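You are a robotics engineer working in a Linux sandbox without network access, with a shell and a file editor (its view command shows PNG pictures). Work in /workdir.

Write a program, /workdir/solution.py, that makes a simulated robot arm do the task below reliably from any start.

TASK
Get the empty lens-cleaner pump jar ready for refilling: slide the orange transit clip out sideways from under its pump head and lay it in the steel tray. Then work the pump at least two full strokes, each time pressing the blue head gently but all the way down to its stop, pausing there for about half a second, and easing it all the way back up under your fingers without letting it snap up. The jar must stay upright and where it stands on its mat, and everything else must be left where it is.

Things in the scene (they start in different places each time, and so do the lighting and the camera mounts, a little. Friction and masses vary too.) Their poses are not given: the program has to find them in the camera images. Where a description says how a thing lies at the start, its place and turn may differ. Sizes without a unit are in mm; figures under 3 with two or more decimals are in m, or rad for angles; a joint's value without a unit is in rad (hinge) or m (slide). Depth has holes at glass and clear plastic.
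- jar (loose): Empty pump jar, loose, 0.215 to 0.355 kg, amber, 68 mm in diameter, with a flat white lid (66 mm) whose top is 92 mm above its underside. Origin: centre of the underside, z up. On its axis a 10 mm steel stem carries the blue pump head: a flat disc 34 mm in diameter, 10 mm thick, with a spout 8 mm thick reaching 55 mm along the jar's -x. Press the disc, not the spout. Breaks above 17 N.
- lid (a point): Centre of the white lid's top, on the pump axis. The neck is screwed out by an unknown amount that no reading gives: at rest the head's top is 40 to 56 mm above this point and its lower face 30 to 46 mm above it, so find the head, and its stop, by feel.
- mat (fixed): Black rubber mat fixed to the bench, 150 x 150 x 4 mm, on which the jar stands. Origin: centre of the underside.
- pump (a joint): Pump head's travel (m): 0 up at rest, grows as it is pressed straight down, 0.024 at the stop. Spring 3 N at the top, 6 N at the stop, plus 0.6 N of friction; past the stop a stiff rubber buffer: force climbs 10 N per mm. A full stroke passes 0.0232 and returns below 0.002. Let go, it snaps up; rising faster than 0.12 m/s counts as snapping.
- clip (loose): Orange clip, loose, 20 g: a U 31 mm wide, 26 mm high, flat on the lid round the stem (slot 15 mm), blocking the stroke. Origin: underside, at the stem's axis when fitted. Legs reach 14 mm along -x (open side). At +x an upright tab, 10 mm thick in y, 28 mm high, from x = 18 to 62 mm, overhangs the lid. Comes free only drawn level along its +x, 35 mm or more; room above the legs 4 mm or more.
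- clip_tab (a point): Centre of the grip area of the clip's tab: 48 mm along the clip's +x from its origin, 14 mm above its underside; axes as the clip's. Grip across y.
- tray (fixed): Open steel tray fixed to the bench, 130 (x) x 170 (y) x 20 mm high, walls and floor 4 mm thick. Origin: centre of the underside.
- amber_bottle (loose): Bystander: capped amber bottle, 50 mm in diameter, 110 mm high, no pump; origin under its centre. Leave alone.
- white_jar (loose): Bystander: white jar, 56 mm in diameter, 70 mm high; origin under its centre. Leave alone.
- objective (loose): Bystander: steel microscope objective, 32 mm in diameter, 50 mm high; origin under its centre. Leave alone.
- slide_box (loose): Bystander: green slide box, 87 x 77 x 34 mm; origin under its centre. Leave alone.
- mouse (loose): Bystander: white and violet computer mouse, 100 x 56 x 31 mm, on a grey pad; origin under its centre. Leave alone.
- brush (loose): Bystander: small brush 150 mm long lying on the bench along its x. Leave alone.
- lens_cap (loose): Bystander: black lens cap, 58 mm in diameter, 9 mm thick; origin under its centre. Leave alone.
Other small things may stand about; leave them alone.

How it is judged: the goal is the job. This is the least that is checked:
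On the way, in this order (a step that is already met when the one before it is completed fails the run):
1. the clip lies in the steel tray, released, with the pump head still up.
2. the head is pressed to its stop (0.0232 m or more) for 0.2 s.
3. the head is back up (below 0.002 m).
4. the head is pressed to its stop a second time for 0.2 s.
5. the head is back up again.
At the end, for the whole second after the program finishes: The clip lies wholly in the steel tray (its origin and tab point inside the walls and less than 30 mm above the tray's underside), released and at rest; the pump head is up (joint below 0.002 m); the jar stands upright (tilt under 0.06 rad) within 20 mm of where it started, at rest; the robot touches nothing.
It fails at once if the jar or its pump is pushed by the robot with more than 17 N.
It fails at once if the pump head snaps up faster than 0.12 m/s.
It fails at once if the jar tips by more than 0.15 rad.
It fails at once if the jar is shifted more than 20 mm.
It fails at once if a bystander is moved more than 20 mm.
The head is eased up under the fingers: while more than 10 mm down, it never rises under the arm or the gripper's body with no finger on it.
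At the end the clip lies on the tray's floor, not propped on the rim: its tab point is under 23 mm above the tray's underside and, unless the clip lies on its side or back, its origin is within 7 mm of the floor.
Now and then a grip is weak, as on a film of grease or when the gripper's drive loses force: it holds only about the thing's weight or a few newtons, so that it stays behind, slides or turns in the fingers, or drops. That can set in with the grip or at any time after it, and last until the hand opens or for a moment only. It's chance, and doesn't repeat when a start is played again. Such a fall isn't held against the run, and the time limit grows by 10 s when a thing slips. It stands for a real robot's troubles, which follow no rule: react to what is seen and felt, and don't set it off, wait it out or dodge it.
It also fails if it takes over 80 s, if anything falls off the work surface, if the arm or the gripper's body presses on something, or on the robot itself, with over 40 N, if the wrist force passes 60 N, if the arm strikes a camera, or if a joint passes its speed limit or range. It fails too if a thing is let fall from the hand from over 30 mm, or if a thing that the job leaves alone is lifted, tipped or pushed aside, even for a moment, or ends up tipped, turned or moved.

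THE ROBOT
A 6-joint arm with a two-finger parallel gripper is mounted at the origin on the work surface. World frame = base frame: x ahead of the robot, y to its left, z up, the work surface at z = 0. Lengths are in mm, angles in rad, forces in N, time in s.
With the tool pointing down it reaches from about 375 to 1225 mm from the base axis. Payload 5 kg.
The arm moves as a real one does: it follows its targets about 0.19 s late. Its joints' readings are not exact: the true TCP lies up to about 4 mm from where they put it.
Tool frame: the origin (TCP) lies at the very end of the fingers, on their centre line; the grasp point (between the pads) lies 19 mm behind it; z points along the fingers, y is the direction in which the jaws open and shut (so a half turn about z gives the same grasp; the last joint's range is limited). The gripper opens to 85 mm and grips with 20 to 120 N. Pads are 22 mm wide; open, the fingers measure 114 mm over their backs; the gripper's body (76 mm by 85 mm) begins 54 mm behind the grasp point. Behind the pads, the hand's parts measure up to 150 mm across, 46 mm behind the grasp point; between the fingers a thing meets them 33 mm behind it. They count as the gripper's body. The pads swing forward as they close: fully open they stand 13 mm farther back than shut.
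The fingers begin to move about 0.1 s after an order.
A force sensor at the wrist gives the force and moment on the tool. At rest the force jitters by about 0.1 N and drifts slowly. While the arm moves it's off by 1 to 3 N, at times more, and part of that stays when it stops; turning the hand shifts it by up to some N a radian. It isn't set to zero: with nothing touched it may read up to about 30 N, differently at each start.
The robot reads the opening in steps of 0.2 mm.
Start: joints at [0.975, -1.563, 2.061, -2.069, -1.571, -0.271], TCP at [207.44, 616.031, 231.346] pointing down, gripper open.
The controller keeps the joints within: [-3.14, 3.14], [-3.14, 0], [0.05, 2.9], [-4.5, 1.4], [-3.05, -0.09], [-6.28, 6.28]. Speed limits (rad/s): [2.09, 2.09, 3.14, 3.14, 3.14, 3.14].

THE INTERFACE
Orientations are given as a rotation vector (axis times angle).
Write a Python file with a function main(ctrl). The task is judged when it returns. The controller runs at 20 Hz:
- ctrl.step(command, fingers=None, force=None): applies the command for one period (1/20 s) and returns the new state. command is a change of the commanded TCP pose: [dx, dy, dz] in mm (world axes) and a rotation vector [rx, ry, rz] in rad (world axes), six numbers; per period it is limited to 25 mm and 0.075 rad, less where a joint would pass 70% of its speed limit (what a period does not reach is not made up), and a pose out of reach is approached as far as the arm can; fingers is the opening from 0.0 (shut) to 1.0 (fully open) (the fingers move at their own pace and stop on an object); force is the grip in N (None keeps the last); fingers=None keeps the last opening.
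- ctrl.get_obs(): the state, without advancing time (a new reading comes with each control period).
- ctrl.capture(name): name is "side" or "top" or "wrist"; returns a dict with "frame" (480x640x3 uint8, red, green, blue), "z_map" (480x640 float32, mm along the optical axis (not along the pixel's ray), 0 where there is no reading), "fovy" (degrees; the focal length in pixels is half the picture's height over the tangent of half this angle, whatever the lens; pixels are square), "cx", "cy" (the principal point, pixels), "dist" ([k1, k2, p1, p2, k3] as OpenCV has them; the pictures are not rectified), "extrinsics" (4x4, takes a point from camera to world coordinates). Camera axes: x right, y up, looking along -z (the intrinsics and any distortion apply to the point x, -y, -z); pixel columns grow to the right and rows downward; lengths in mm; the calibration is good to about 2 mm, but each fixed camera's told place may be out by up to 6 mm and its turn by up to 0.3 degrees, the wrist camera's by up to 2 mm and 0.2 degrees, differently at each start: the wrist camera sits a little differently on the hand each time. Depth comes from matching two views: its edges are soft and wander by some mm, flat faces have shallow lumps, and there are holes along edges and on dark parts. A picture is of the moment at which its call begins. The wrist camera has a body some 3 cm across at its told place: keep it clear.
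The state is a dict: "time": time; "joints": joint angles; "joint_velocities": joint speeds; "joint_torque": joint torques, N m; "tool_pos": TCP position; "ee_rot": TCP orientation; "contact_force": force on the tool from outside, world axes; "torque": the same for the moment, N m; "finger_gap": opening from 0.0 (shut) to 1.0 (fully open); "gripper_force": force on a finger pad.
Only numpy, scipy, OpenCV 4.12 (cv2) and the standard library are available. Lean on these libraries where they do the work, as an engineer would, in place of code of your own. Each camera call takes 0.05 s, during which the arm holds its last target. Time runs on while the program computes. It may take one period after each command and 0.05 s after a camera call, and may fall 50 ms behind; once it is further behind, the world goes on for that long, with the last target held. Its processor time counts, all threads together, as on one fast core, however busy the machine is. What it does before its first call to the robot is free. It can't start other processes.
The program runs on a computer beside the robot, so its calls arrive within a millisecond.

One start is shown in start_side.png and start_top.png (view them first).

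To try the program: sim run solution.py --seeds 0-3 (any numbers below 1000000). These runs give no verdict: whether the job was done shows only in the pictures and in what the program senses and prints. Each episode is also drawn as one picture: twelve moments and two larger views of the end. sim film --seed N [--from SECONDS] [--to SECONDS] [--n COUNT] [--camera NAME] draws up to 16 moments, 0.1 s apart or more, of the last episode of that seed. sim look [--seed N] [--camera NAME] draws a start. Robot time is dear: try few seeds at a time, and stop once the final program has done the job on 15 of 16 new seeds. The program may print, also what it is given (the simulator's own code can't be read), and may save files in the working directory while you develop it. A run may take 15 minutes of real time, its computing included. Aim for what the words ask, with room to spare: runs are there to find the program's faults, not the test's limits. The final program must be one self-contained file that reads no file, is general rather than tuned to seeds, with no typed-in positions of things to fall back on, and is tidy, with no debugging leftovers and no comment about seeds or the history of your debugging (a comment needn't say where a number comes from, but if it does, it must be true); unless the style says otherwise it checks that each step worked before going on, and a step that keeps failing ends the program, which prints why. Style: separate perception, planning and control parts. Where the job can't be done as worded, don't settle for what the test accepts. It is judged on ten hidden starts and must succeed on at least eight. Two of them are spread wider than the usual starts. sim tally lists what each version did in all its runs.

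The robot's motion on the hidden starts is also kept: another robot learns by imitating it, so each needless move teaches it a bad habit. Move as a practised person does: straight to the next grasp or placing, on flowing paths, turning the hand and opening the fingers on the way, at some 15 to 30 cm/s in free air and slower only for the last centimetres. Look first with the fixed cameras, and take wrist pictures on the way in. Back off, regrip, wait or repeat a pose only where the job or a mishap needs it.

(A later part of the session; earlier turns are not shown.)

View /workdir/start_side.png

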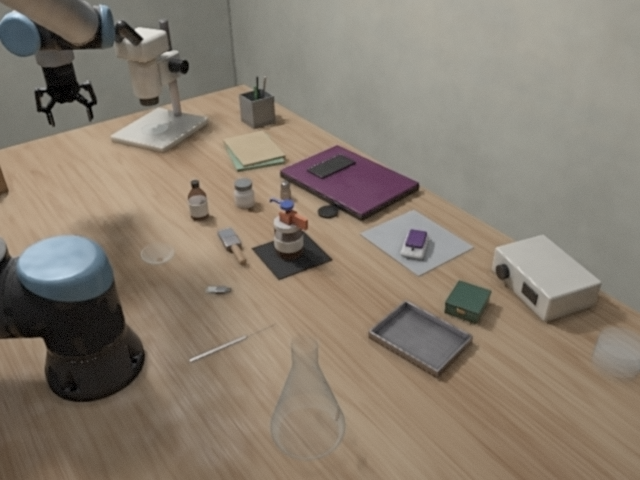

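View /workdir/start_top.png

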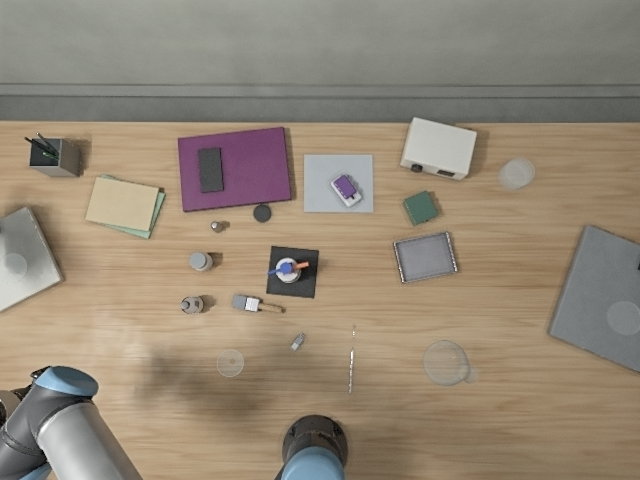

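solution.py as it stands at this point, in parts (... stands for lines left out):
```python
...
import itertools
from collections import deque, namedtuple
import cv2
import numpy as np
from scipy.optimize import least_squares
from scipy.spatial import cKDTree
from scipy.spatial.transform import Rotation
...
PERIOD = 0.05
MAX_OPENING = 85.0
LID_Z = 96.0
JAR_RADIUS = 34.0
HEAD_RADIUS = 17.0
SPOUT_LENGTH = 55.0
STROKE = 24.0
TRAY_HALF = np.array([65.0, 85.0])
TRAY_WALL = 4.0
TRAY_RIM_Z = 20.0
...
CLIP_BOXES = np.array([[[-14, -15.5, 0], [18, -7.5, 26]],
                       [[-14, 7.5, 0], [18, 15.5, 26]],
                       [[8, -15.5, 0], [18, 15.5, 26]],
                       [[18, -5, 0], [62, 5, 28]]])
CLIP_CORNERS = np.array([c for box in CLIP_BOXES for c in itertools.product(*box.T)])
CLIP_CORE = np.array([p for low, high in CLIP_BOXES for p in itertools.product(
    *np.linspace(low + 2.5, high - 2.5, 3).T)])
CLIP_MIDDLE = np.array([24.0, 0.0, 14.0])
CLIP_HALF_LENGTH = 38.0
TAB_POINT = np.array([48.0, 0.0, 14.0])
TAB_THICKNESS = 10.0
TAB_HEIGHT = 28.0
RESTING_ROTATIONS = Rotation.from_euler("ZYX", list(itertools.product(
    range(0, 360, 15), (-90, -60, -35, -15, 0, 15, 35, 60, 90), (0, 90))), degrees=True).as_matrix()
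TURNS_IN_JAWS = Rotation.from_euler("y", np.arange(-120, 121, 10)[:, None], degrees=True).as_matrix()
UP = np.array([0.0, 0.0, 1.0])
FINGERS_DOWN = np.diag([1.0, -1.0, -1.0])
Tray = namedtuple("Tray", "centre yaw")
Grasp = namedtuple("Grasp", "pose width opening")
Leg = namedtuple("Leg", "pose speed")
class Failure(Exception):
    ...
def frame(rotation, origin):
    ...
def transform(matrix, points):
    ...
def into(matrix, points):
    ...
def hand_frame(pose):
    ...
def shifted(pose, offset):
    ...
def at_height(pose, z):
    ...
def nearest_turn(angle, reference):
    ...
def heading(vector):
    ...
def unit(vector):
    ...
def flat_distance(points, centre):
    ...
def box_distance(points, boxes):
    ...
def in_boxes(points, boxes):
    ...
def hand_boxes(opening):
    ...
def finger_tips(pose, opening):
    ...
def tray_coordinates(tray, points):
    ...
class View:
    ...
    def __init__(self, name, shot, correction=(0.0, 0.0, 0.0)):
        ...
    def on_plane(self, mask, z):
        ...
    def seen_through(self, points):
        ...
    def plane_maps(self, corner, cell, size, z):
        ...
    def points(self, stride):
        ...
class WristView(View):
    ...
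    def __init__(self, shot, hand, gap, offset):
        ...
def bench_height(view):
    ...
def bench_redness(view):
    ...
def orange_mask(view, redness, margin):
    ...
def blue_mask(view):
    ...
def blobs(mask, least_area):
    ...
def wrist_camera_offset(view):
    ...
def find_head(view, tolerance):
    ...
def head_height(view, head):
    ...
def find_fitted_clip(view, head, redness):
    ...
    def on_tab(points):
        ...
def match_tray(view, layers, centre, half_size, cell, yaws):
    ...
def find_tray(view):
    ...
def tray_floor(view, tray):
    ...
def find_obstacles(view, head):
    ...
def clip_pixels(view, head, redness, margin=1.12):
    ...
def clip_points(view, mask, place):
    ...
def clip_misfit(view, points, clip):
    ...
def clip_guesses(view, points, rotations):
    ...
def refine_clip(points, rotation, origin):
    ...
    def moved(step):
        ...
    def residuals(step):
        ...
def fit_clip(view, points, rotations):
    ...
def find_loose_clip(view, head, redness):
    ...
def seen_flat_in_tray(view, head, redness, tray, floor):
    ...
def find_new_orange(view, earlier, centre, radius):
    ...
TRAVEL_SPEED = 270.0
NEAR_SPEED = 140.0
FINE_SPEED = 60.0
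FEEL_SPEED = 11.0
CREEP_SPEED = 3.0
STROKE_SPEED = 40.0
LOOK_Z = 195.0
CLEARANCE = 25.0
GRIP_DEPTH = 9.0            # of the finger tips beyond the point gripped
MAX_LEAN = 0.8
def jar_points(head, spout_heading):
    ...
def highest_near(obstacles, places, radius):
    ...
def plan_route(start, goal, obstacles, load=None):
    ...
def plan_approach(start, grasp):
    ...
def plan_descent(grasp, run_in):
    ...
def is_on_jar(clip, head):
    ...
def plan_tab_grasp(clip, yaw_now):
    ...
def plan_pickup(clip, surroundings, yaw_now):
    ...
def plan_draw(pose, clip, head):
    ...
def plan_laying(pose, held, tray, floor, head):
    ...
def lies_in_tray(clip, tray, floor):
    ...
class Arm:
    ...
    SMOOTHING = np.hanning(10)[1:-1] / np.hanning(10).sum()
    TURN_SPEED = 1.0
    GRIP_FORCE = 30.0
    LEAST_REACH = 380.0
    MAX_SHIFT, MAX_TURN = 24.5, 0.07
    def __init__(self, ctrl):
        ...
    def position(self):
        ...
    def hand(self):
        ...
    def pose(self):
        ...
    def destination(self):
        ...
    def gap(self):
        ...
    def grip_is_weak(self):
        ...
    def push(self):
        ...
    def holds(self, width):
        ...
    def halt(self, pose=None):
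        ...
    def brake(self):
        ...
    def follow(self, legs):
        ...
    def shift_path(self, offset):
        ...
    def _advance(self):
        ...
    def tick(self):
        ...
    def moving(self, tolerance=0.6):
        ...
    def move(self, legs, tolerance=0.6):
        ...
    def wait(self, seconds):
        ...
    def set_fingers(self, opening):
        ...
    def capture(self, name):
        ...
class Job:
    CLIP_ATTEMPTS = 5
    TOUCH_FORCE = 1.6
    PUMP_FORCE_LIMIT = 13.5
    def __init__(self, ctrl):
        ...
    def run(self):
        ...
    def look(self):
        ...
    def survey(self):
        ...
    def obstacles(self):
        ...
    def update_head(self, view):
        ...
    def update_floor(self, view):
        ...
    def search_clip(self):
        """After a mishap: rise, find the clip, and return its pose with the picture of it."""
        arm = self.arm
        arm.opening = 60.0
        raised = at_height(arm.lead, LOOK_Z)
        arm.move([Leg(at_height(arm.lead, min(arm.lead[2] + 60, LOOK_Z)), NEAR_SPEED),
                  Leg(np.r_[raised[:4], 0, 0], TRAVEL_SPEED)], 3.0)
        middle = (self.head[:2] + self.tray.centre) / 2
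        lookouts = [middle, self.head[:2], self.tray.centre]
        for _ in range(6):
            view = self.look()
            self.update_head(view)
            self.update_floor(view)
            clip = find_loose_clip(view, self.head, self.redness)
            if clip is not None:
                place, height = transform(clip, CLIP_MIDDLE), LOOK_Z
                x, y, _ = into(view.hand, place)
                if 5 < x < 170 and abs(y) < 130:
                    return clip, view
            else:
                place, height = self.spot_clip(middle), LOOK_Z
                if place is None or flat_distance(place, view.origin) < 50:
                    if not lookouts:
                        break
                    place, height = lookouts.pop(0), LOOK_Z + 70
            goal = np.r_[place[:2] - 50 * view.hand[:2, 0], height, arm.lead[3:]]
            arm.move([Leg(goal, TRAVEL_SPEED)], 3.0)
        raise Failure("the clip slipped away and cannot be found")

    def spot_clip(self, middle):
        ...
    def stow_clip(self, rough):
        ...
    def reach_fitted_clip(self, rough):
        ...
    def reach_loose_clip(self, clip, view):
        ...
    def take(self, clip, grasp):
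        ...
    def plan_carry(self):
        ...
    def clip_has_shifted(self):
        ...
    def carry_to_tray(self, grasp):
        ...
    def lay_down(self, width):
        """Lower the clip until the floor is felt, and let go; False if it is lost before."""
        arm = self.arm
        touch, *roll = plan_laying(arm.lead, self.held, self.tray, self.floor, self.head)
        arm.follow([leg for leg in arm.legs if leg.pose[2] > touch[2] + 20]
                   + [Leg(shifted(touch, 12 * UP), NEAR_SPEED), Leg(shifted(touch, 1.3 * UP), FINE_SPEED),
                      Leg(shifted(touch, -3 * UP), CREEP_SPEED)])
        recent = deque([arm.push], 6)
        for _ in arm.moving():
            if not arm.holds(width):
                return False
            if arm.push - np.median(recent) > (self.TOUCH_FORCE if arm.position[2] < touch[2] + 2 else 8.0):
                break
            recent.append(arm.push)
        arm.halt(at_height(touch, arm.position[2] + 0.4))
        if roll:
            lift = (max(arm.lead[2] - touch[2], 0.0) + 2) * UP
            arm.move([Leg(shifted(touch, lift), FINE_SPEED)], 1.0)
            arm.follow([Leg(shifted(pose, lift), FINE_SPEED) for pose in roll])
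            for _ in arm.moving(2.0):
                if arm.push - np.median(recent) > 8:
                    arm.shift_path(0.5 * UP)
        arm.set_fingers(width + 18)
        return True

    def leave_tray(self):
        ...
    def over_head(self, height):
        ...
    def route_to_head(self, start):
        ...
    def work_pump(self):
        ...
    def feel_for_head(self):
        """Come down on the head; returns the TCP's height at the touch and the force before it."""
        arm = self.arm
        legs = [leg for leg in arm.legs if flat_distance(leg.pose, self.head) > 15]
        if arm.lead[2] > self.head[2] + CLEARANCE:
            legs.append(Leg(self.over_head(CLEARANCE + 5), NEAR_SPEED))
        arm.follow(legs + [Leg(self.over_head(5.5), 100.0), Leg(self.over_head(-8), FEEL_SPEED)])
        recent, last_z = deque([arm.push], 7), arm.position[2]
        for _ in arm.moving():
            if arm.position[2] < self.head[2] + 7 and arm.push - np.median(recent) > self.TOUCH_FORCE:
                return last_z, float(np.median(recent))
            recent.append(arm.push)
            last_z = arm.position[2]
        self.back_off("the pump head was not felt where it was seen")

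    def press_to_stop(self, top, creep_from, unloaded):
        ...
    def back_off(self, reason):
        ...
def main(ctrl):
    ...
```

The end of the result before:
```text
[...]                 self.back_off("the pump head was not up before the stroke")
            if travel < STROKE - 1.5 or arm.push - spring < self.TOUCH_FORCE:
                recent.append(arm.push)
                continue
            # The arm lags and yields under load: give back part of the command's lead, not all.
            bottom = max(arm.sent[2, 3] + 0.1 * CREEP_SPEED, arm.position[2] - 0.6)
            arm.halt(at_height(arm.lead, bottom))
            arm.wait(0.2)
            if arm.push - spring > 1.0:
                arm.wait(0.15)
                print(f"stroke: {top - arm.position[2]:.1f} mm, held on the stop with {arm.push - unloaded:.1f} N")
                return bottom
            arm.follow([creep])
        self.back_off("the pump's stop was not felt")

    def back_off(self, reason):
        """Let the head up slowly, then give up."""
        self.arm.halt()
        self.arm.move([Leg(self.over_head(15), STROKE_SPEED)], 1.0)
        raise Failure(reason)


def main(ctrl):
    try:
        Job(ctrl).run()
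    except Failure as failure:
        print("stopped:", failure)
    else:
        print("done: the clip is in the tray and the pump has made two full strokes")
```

```bash
cd /workdir; python3 - <<'E'
s=open('solution.py').read()
def rep(a,b):
    global s
    assert s.count(a)==1,a
    s=s.replace(a,b)
def cut(a,b,new):
    global s
    i=s.index(a);j=s.index(b,i)
    s=s[:i]+new+s[j:]
cut("        arm.opening = 60.0\n","        middle = (self.head",'''        clear = shifted(arm.lead, -np.clip(LOOK_Z - arm.lead[2], 0, 100) * arm.hand[:3, 2])
        arm.move([Leg(clear, NEAR_SPEED), Leg(np.r_[clear[:2], LOOK_Z, clear[3], 0, 0], TRAVEL_SPEED)], 3.0)
''')
cut("        recent, last_z = deque","        self.back_off(\"the pump head was not felt",'''        recent, last_free, touches = deque([arm.push], 7), arm.position[2], 0
        for _ in arm.moving():
            if arm.position[2] < self.head[2] + 7 and arm.push - np.median(recent) > self.TOUCH_FORCE:
                touches += 1
                if touches == 2:
                    return last_free, float(np.median(recent))
            else:
                recent.append(arm.push)
                last_free, touches = arm.position[2], 0
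''')
open('solution.py','w').write(s)
E
sim run solution.py --seeds 1000-1005 | grep -v '^  printed'
```

```text
seed 1000: ran (19.15 s)
  peaks (forces smoothed over 0.04 s; joint_speed as a share of its limit): {'wrist_N': 10.23, 'joint_speed': 0.27}
    stroke: 24.6 mm, held on the stop with 9.3 N
    stroke: 24.4 mm, held on the stop with 9.6 N
    done: the clip is in the tray and the pump has made two full strokes
seed 1001: ran (17.75 s)
  peaks (forces smoothed over 0.04 s; joint_speed as a share of its limit): {'wrist_N': 26.99, 'joint_speed': 0.34}
    stroke: 24.9 mm, held on the stop with 9.6 N
    stroke: 24.4 mm, held on the stop with 10.3 N
    done: the clip is in the tray and the pump has made two full strokes
seed 1002: ran (19.0 s)
  peaks (forces smoothed over 0.04 s; joint_speed as a share of its limit): {'wrist_N': 19.35, 'joint_speed': 0.32}
    stroke: 24.6 mm, held on the stop with 9.8 N
    stroke: 24.4 mm, held on the stop with 9.9 N
    done: the clip is in the tray and the pump has made two full strokes
seed 1003: ran (17.8 s)
  peaks (forces smoothed over 0.04 s; joint_speed as a share of its limit): {'wrist_N': 10.55, 'joint_speed': 0.32}
    stroke: 24.9 mm, held on the stop with 9.2 N
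    stroke: 24.4 mm, held on the stop with 10.1 N
    done: the clip is in the tray and the pump has made two full strokes
seed 1004: ran (18.55 s)
  peaks (forces smoothed over 0.04 s; joint_speed as a share of its limit): {'wrist_N': 10.46, 'joint_speed': 0.29}
    stroke: 25.0 mm, held on the stop with 9.2 N
    stroke: 24.4 mm, held on the stop with 9.9 N
    done: the clip is in the tray and the pump has made two full strokes
seed 1005: ran (18.15 s)
  peaks (forces smoothed over 0.04 s; joint_speed as a share of its limit): {'wrist_N': 12.04, 'joint_speed': 0.36}
    stroke: 24.7 mm, held on the stop with 9.8 N
    stroke: 24.4 mm, held on the stop with 9.9 N
    done: the clip is in the tray and the pump has made two full strokes
seed 1000 drawn, picture: /workdir/pics/film_36_1000.png
seed 1001 drawn, picture: /workdir/pics/film_36_1001.png
seed 1002 drawn, picture: /workdir/pics/film_36_1002.png
seed 1003 drawn, picture: /workdir/pics/film_36_1003.png
seed 1004 drawn, picture: /workdir/pics/film_36_1004.png
seed 1005 drawn, picture: /workdir/pics/film_36_1005.png
6 run
```

```bash
cd /workdir; rm d/r_*; echo none > mode.txt; sim run dev.py --seeds 1001,1002 | cut -c1-150 | grep -e peaks -e tag -e lay_down -e weak; cat > pk.py <<'E'
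import pickle,glob,numpy as np,subprocess
for f in sorted(glob.glob('d/r_*.pkl')):
    d=pickle.load(open(f,'rb'));L=d['log'];F=np.array([np.linalg.norm(o['contact_force']-L[0][2]['contact_force']) for _,_,o in L]);t=L[F.argmax()][2]['time']
    print(f,flush=True);subprocess.run(['python3','lg.py',f[4:-4],f'{t-.6}:{t+.2}'])
E
python3 pk.py
```

```text
  peaks (forces smoothed over 0.04 s; joint_speed as a share of its limit): {'wrist_N': 26.99, 'joint_speed': 0.34}
    7.70 lay_down True
    tag 659
  peaks (forces smoothed over 0.04 s; joint_speed as a share of its limit): {'wrist_N': 10.69, 'joint_speed': 0.32}
    8.30 lay_down True
    tag 3362
d/r_3362.pkl
15.25 cmd z 126.62 [510.88 -31.02 131.51] [-2.38  0.71  6.33] 0.0 3.0
15.30 cmd z 126.26 [510.85 -30.99 130.06] [-2.02  0.46  5.88] 0.0 3.0
15.35 cmd z 126.06 [510.87 -31.01 128.91] [-1.81  0.42  6.07] 0.0 3.1
15.40 cmd z 125.91 [510.84 -31.   128.02] [-1.84  0.27  6.52] 0.0 3.1
15.45 cmd z 125.76 [510.87 -31.01 127.41] [-1.69  0.36  6.36] 0.0 3.1
15.50 cmd z 125.61 [510.89 -31.01 126.94] [-1.73  0.04  6.2 ] 0.0 3.2
15.55 cmd z 125.46 [510.9  -31.   126.62] [-1.98  0.09  6.31] 0.0 3.2
15.60 cmd z 125.31 [510.89 -31.01 126.36] [-1.93  0.37  6.2 ] 0.0 3.2
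15.65 cmd z 125.16 [510.93 -31.02 126.15] [-2.19  0.49  7.75] 0.0 3.9
15.70 cmd z 125.01 [510.96 -31.04 126.01] [-2.44  0.51  9.06] 0.0 4.5
15.75 cmd z 125.41 [511.03 -31.07 125.9 ] [-2.77  0.64 10.14] 0.0 5.0
15.80 cmd z 125.41 [511.06 -31.09 125.86] [-3.03  0.78 10.59] 0.0 5.2
15.85 cmd z 125.41 [511.07 -31.08 125.87] [-2.98  0.8  10.6 ] 0.0 5.2
15.90 cmd z 125.41 [511.07 -31.09 125.87] [-2.94  0.84 10.36] 0.0 5.1
15.95 cmd z 125.41 [511.07 -31.08 125.88] [-3.02  0.76 10.18] 0.0 5.0
16.00 cmd z 125.41 [511.06 -31.09 125.9 ] [-3.02  0.8  10.15] 0.0 5.0
d/r_659.pkl
6.90 cmd z 13.07 [ 414.51 -258.76   21.93] [ 0.24  0.59 -0.03] 9.2 34.0
6.95 cmd z 11.67 [ 414.49 -258.91   19.3 ] [ 0.53  0.19 -0.06] 9.2 34.0
7.00 cmd z 10.85 [ 414.48 -259.01   17.  ] [ 0.37 -0.19  0.02] 9.2 34.0
7.05 cmd z 10.44 [ 414.47 -259.07   15.09] [-0.18  0.19 -0.3 ] 9.2 34.0
7.10 cmd z 10.24 [ 414.48 -259.09   13.52] [-0.19  0.18 -0.32] 9.2 34.0
7.15 cmd z 10.09 [ 414.45 -259.06   12.35] [-0.1   0.36 -0.26] 9.2 34.0
7.20 cmd z 9.94 [ 414.47 -259.1    11.55] [ 0.11  0.21 -0.26] 9.2 34.0
7.25 cmd z 9.79 [ 414.44 -259.1    10.94] [ 0.22 -0.13 -0.18] 9.2 34.0
7.30 cmd z 9.64 [ 414.47 -259.12   10.57] [ 0.11 -0.15 -0.23] 9.2 34.0
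7.35 cmd z 9.49 [ 414.46 -259.12   10.24] [-0.02 -0.22 -0.05] 9.2 34.0
7.40 cmd z 9.34 [ 414.48 -259.16   10.02] [ 0.11 -0.27  0.45] 9.2 34.0
7.45 cmd z 9.19 [ 414.5  -259.18    9.88] [-5.45  6.09 17.85] 9.2 36.5
7.50 cmd z 10.28 [ 414.54 -259.24    9.83] [-8.93  9.75 27.9 ] 9.2 38.0
7.55 cmd z 10.28 [ 414.53 -259.22    9.88] [-3.56  5.66 17.21] 9.2 36.4
7.60 cmd z 10.28 [ 414.56 -259.18    9.93] [-0.01 -0.03  0.13] 15.1 0.0
7.65 cmd z 10.28 [ 414.51 -259.17   10.01] [-0.07  0.02  0.27] 22.5 0.0
7.70 cmd z 10.28 [ 414.5  -259.16   10.08] [0.03 0.   0.07] 27.6 0.0
```

```bash
cd /workdir; python3 - <<'E'
s=open('solution.py').read()
def rep(a,b):
    global s
    assert s.count(a)==1,a
    s=s.replace(a,b)
def cut(a,b,new):
    global s
    i=s.index(a);j=s.index(b,i)
    s=s[:i]+new+s[j:]
cut('        """Lower the clip until the floor is felt','            for _ in arm.moving(2.0):\n                if arm.push','''        """Lower the clip to a hair above the floor, or until it bears, and let go; False if it is lost."""
        arm = self.arm
        touch, *roll = plan_laying(arm.lead, self.held, self.tray, self.floor, self.head)
        arm.follow([leg for leg in arm.legs if leg.pose[2] > touch[2] + 20]
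                   + [Leg(shifted(touch, 12 * UP), NEAR_SPEED), Leg(shifted(touch, 1.3 * UP), FINE_SPEED)])
        recent = deque([arm.push], 6)
        for _ in arm.moving(0.8):
            if not arm.holds(width):
                return False
            if arm.push - np.median(recent) > 8:
                arm.halt(at_height(touch, arm.position[2] + 0.4))
                break
            recent.append(arm.push)
        if roll:
            lift = (arm.lead[2] - touch[2] + 1.5) * UP
            arm.follow([Leg(shifted(pose, lift), FINE_SPEED) for pose in [touch, *roll]])
''')
open('solution.py','w').write(s)
E
python3 -m pyflakes solution.py 2>&1 | head; sim run solution.py --seeds 2000-2007 | grep -v -e '^  printed'
```

```text
seed 2000: ran (17.95 s)
  peaks (forces smoothed over 0.04 s; joint_speed as a share of its limit): {'wrist_N': 10.46, 'joint_speed': 0.26}
    stroke: 24.7 mm, held on the stop with 9.2 N
    stroke: 24.4 mm, held on the stop with 10.2 N
    done: the clip is in the tray and the pump has made two full strokes
seed 2001: ran (17.75 s)
  peaks (forces smoothed over 0.04 s; joint_speed as a share of its limit): {'wrist_N': 10.64, 'joint_speed': 0.34}
    stroke: 24.8 mm, held on the stop with 10.4 N
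    stroke: 24.4 mm, held on the stop with 10.4 N
    done: the clip is in the tray and the pump has made two full strokes
seed 2002: ran (19.1 s)
  peaks (forces smoothed over 0.04 s; joint_speed as a share of its limit): {'wrist_N': 10.48, 'joint_speed': 0.26}
    stroke: 24.7 mm, held on the stop with 9.4 N
    stroke: 24.4 mm, held on the stop with 10.0 N
    done: the clip is in the tray and the pump has made two full strokes
seed 2003: ran (17.4 s)
  peaks (forces smoothed over 0.04 s; joint_speed as a share of its limit): {'wrist_N': 10.38, 'joint_speed': 0.29}
    stroke: 24.9 mm, held on the stop with 9.9 N
    stroke: 24.3 mm, held on the stop with 9.7 N
    done: the clip is in the tray and the pump has made two full strokes
seed 2004: ran (18.25 s)
  peaks (forces smoothed over 0.04 s; joint_speed as a share of its limit): {'wrist_N': 10.06, 'joint_speed': 0.31}
    stroke: 25.0 mm, held on the stop with 9.6 N
    stroke: 24.3 mm, held on the stop with 9.3 N
    done: the clip is in the tray and the pump has made two full strokes
seed 2005: ran (17.7 s)
  peaks (forces smoothed over 0.04 s; joint_speed as a share of its limit): {'wrist_N': 10.56, 'joint_speed': 0.32}
    stroke: 24.7 mm, held on the stop with 9.9 N
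    stroke: 24.4 mm, held on the stop with 9.8 N
    done: the clip is in the tray and the pump has made two full strokes
seed 2006: ran (18.45 s)
  peaks (forces smoothed over 0.04 s; joint_speed as a share of its limit): {'wrist_N': 10.45, 'joint_speed': 0.26}
    stroke: 24.9 mm, held on the stop with 9.4 N
    stroke: 24.3 mm, held on the stop with 9.7 N
    done: the clip is in the tray and the pump has made two full strokes
seed 2007: ran (18.1 s)
  peaks (forces smoothed over 0.04 s; joint_speed as a share of its limit): {'wrist_N': 10.13, 'joint_speed': 0.31}
    stroke: 25.1 mm, held on the stop with 9.8 N
    stroke: 24.3 mm, held on the stop with 9.7 N
    done: the clip is in the tray and the pump has made two full strokes
seed 2000 drawn, picture: /workdir/pics/film_46_2000.png
seed 2001 drawn, picture: /workdir/pics/film_46_2001.png
seed 2002 drawn, picture: /workdir/pics/film_46_2002.png
seed 2003 drawn, picture: /workdir/pics/film_46_2003.png
seed 2004 drawn, picture: /workdir/pics/film_46_2004.png
seed 2005 drawn, picture: /workdir/pics/film_46_2005.png
seed 2006 drawn, picture: /workdir/pics/film_46_2006.png
seed 2007 drawn, picture: /workdir/pics/film_46_2007.png
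8 run
```

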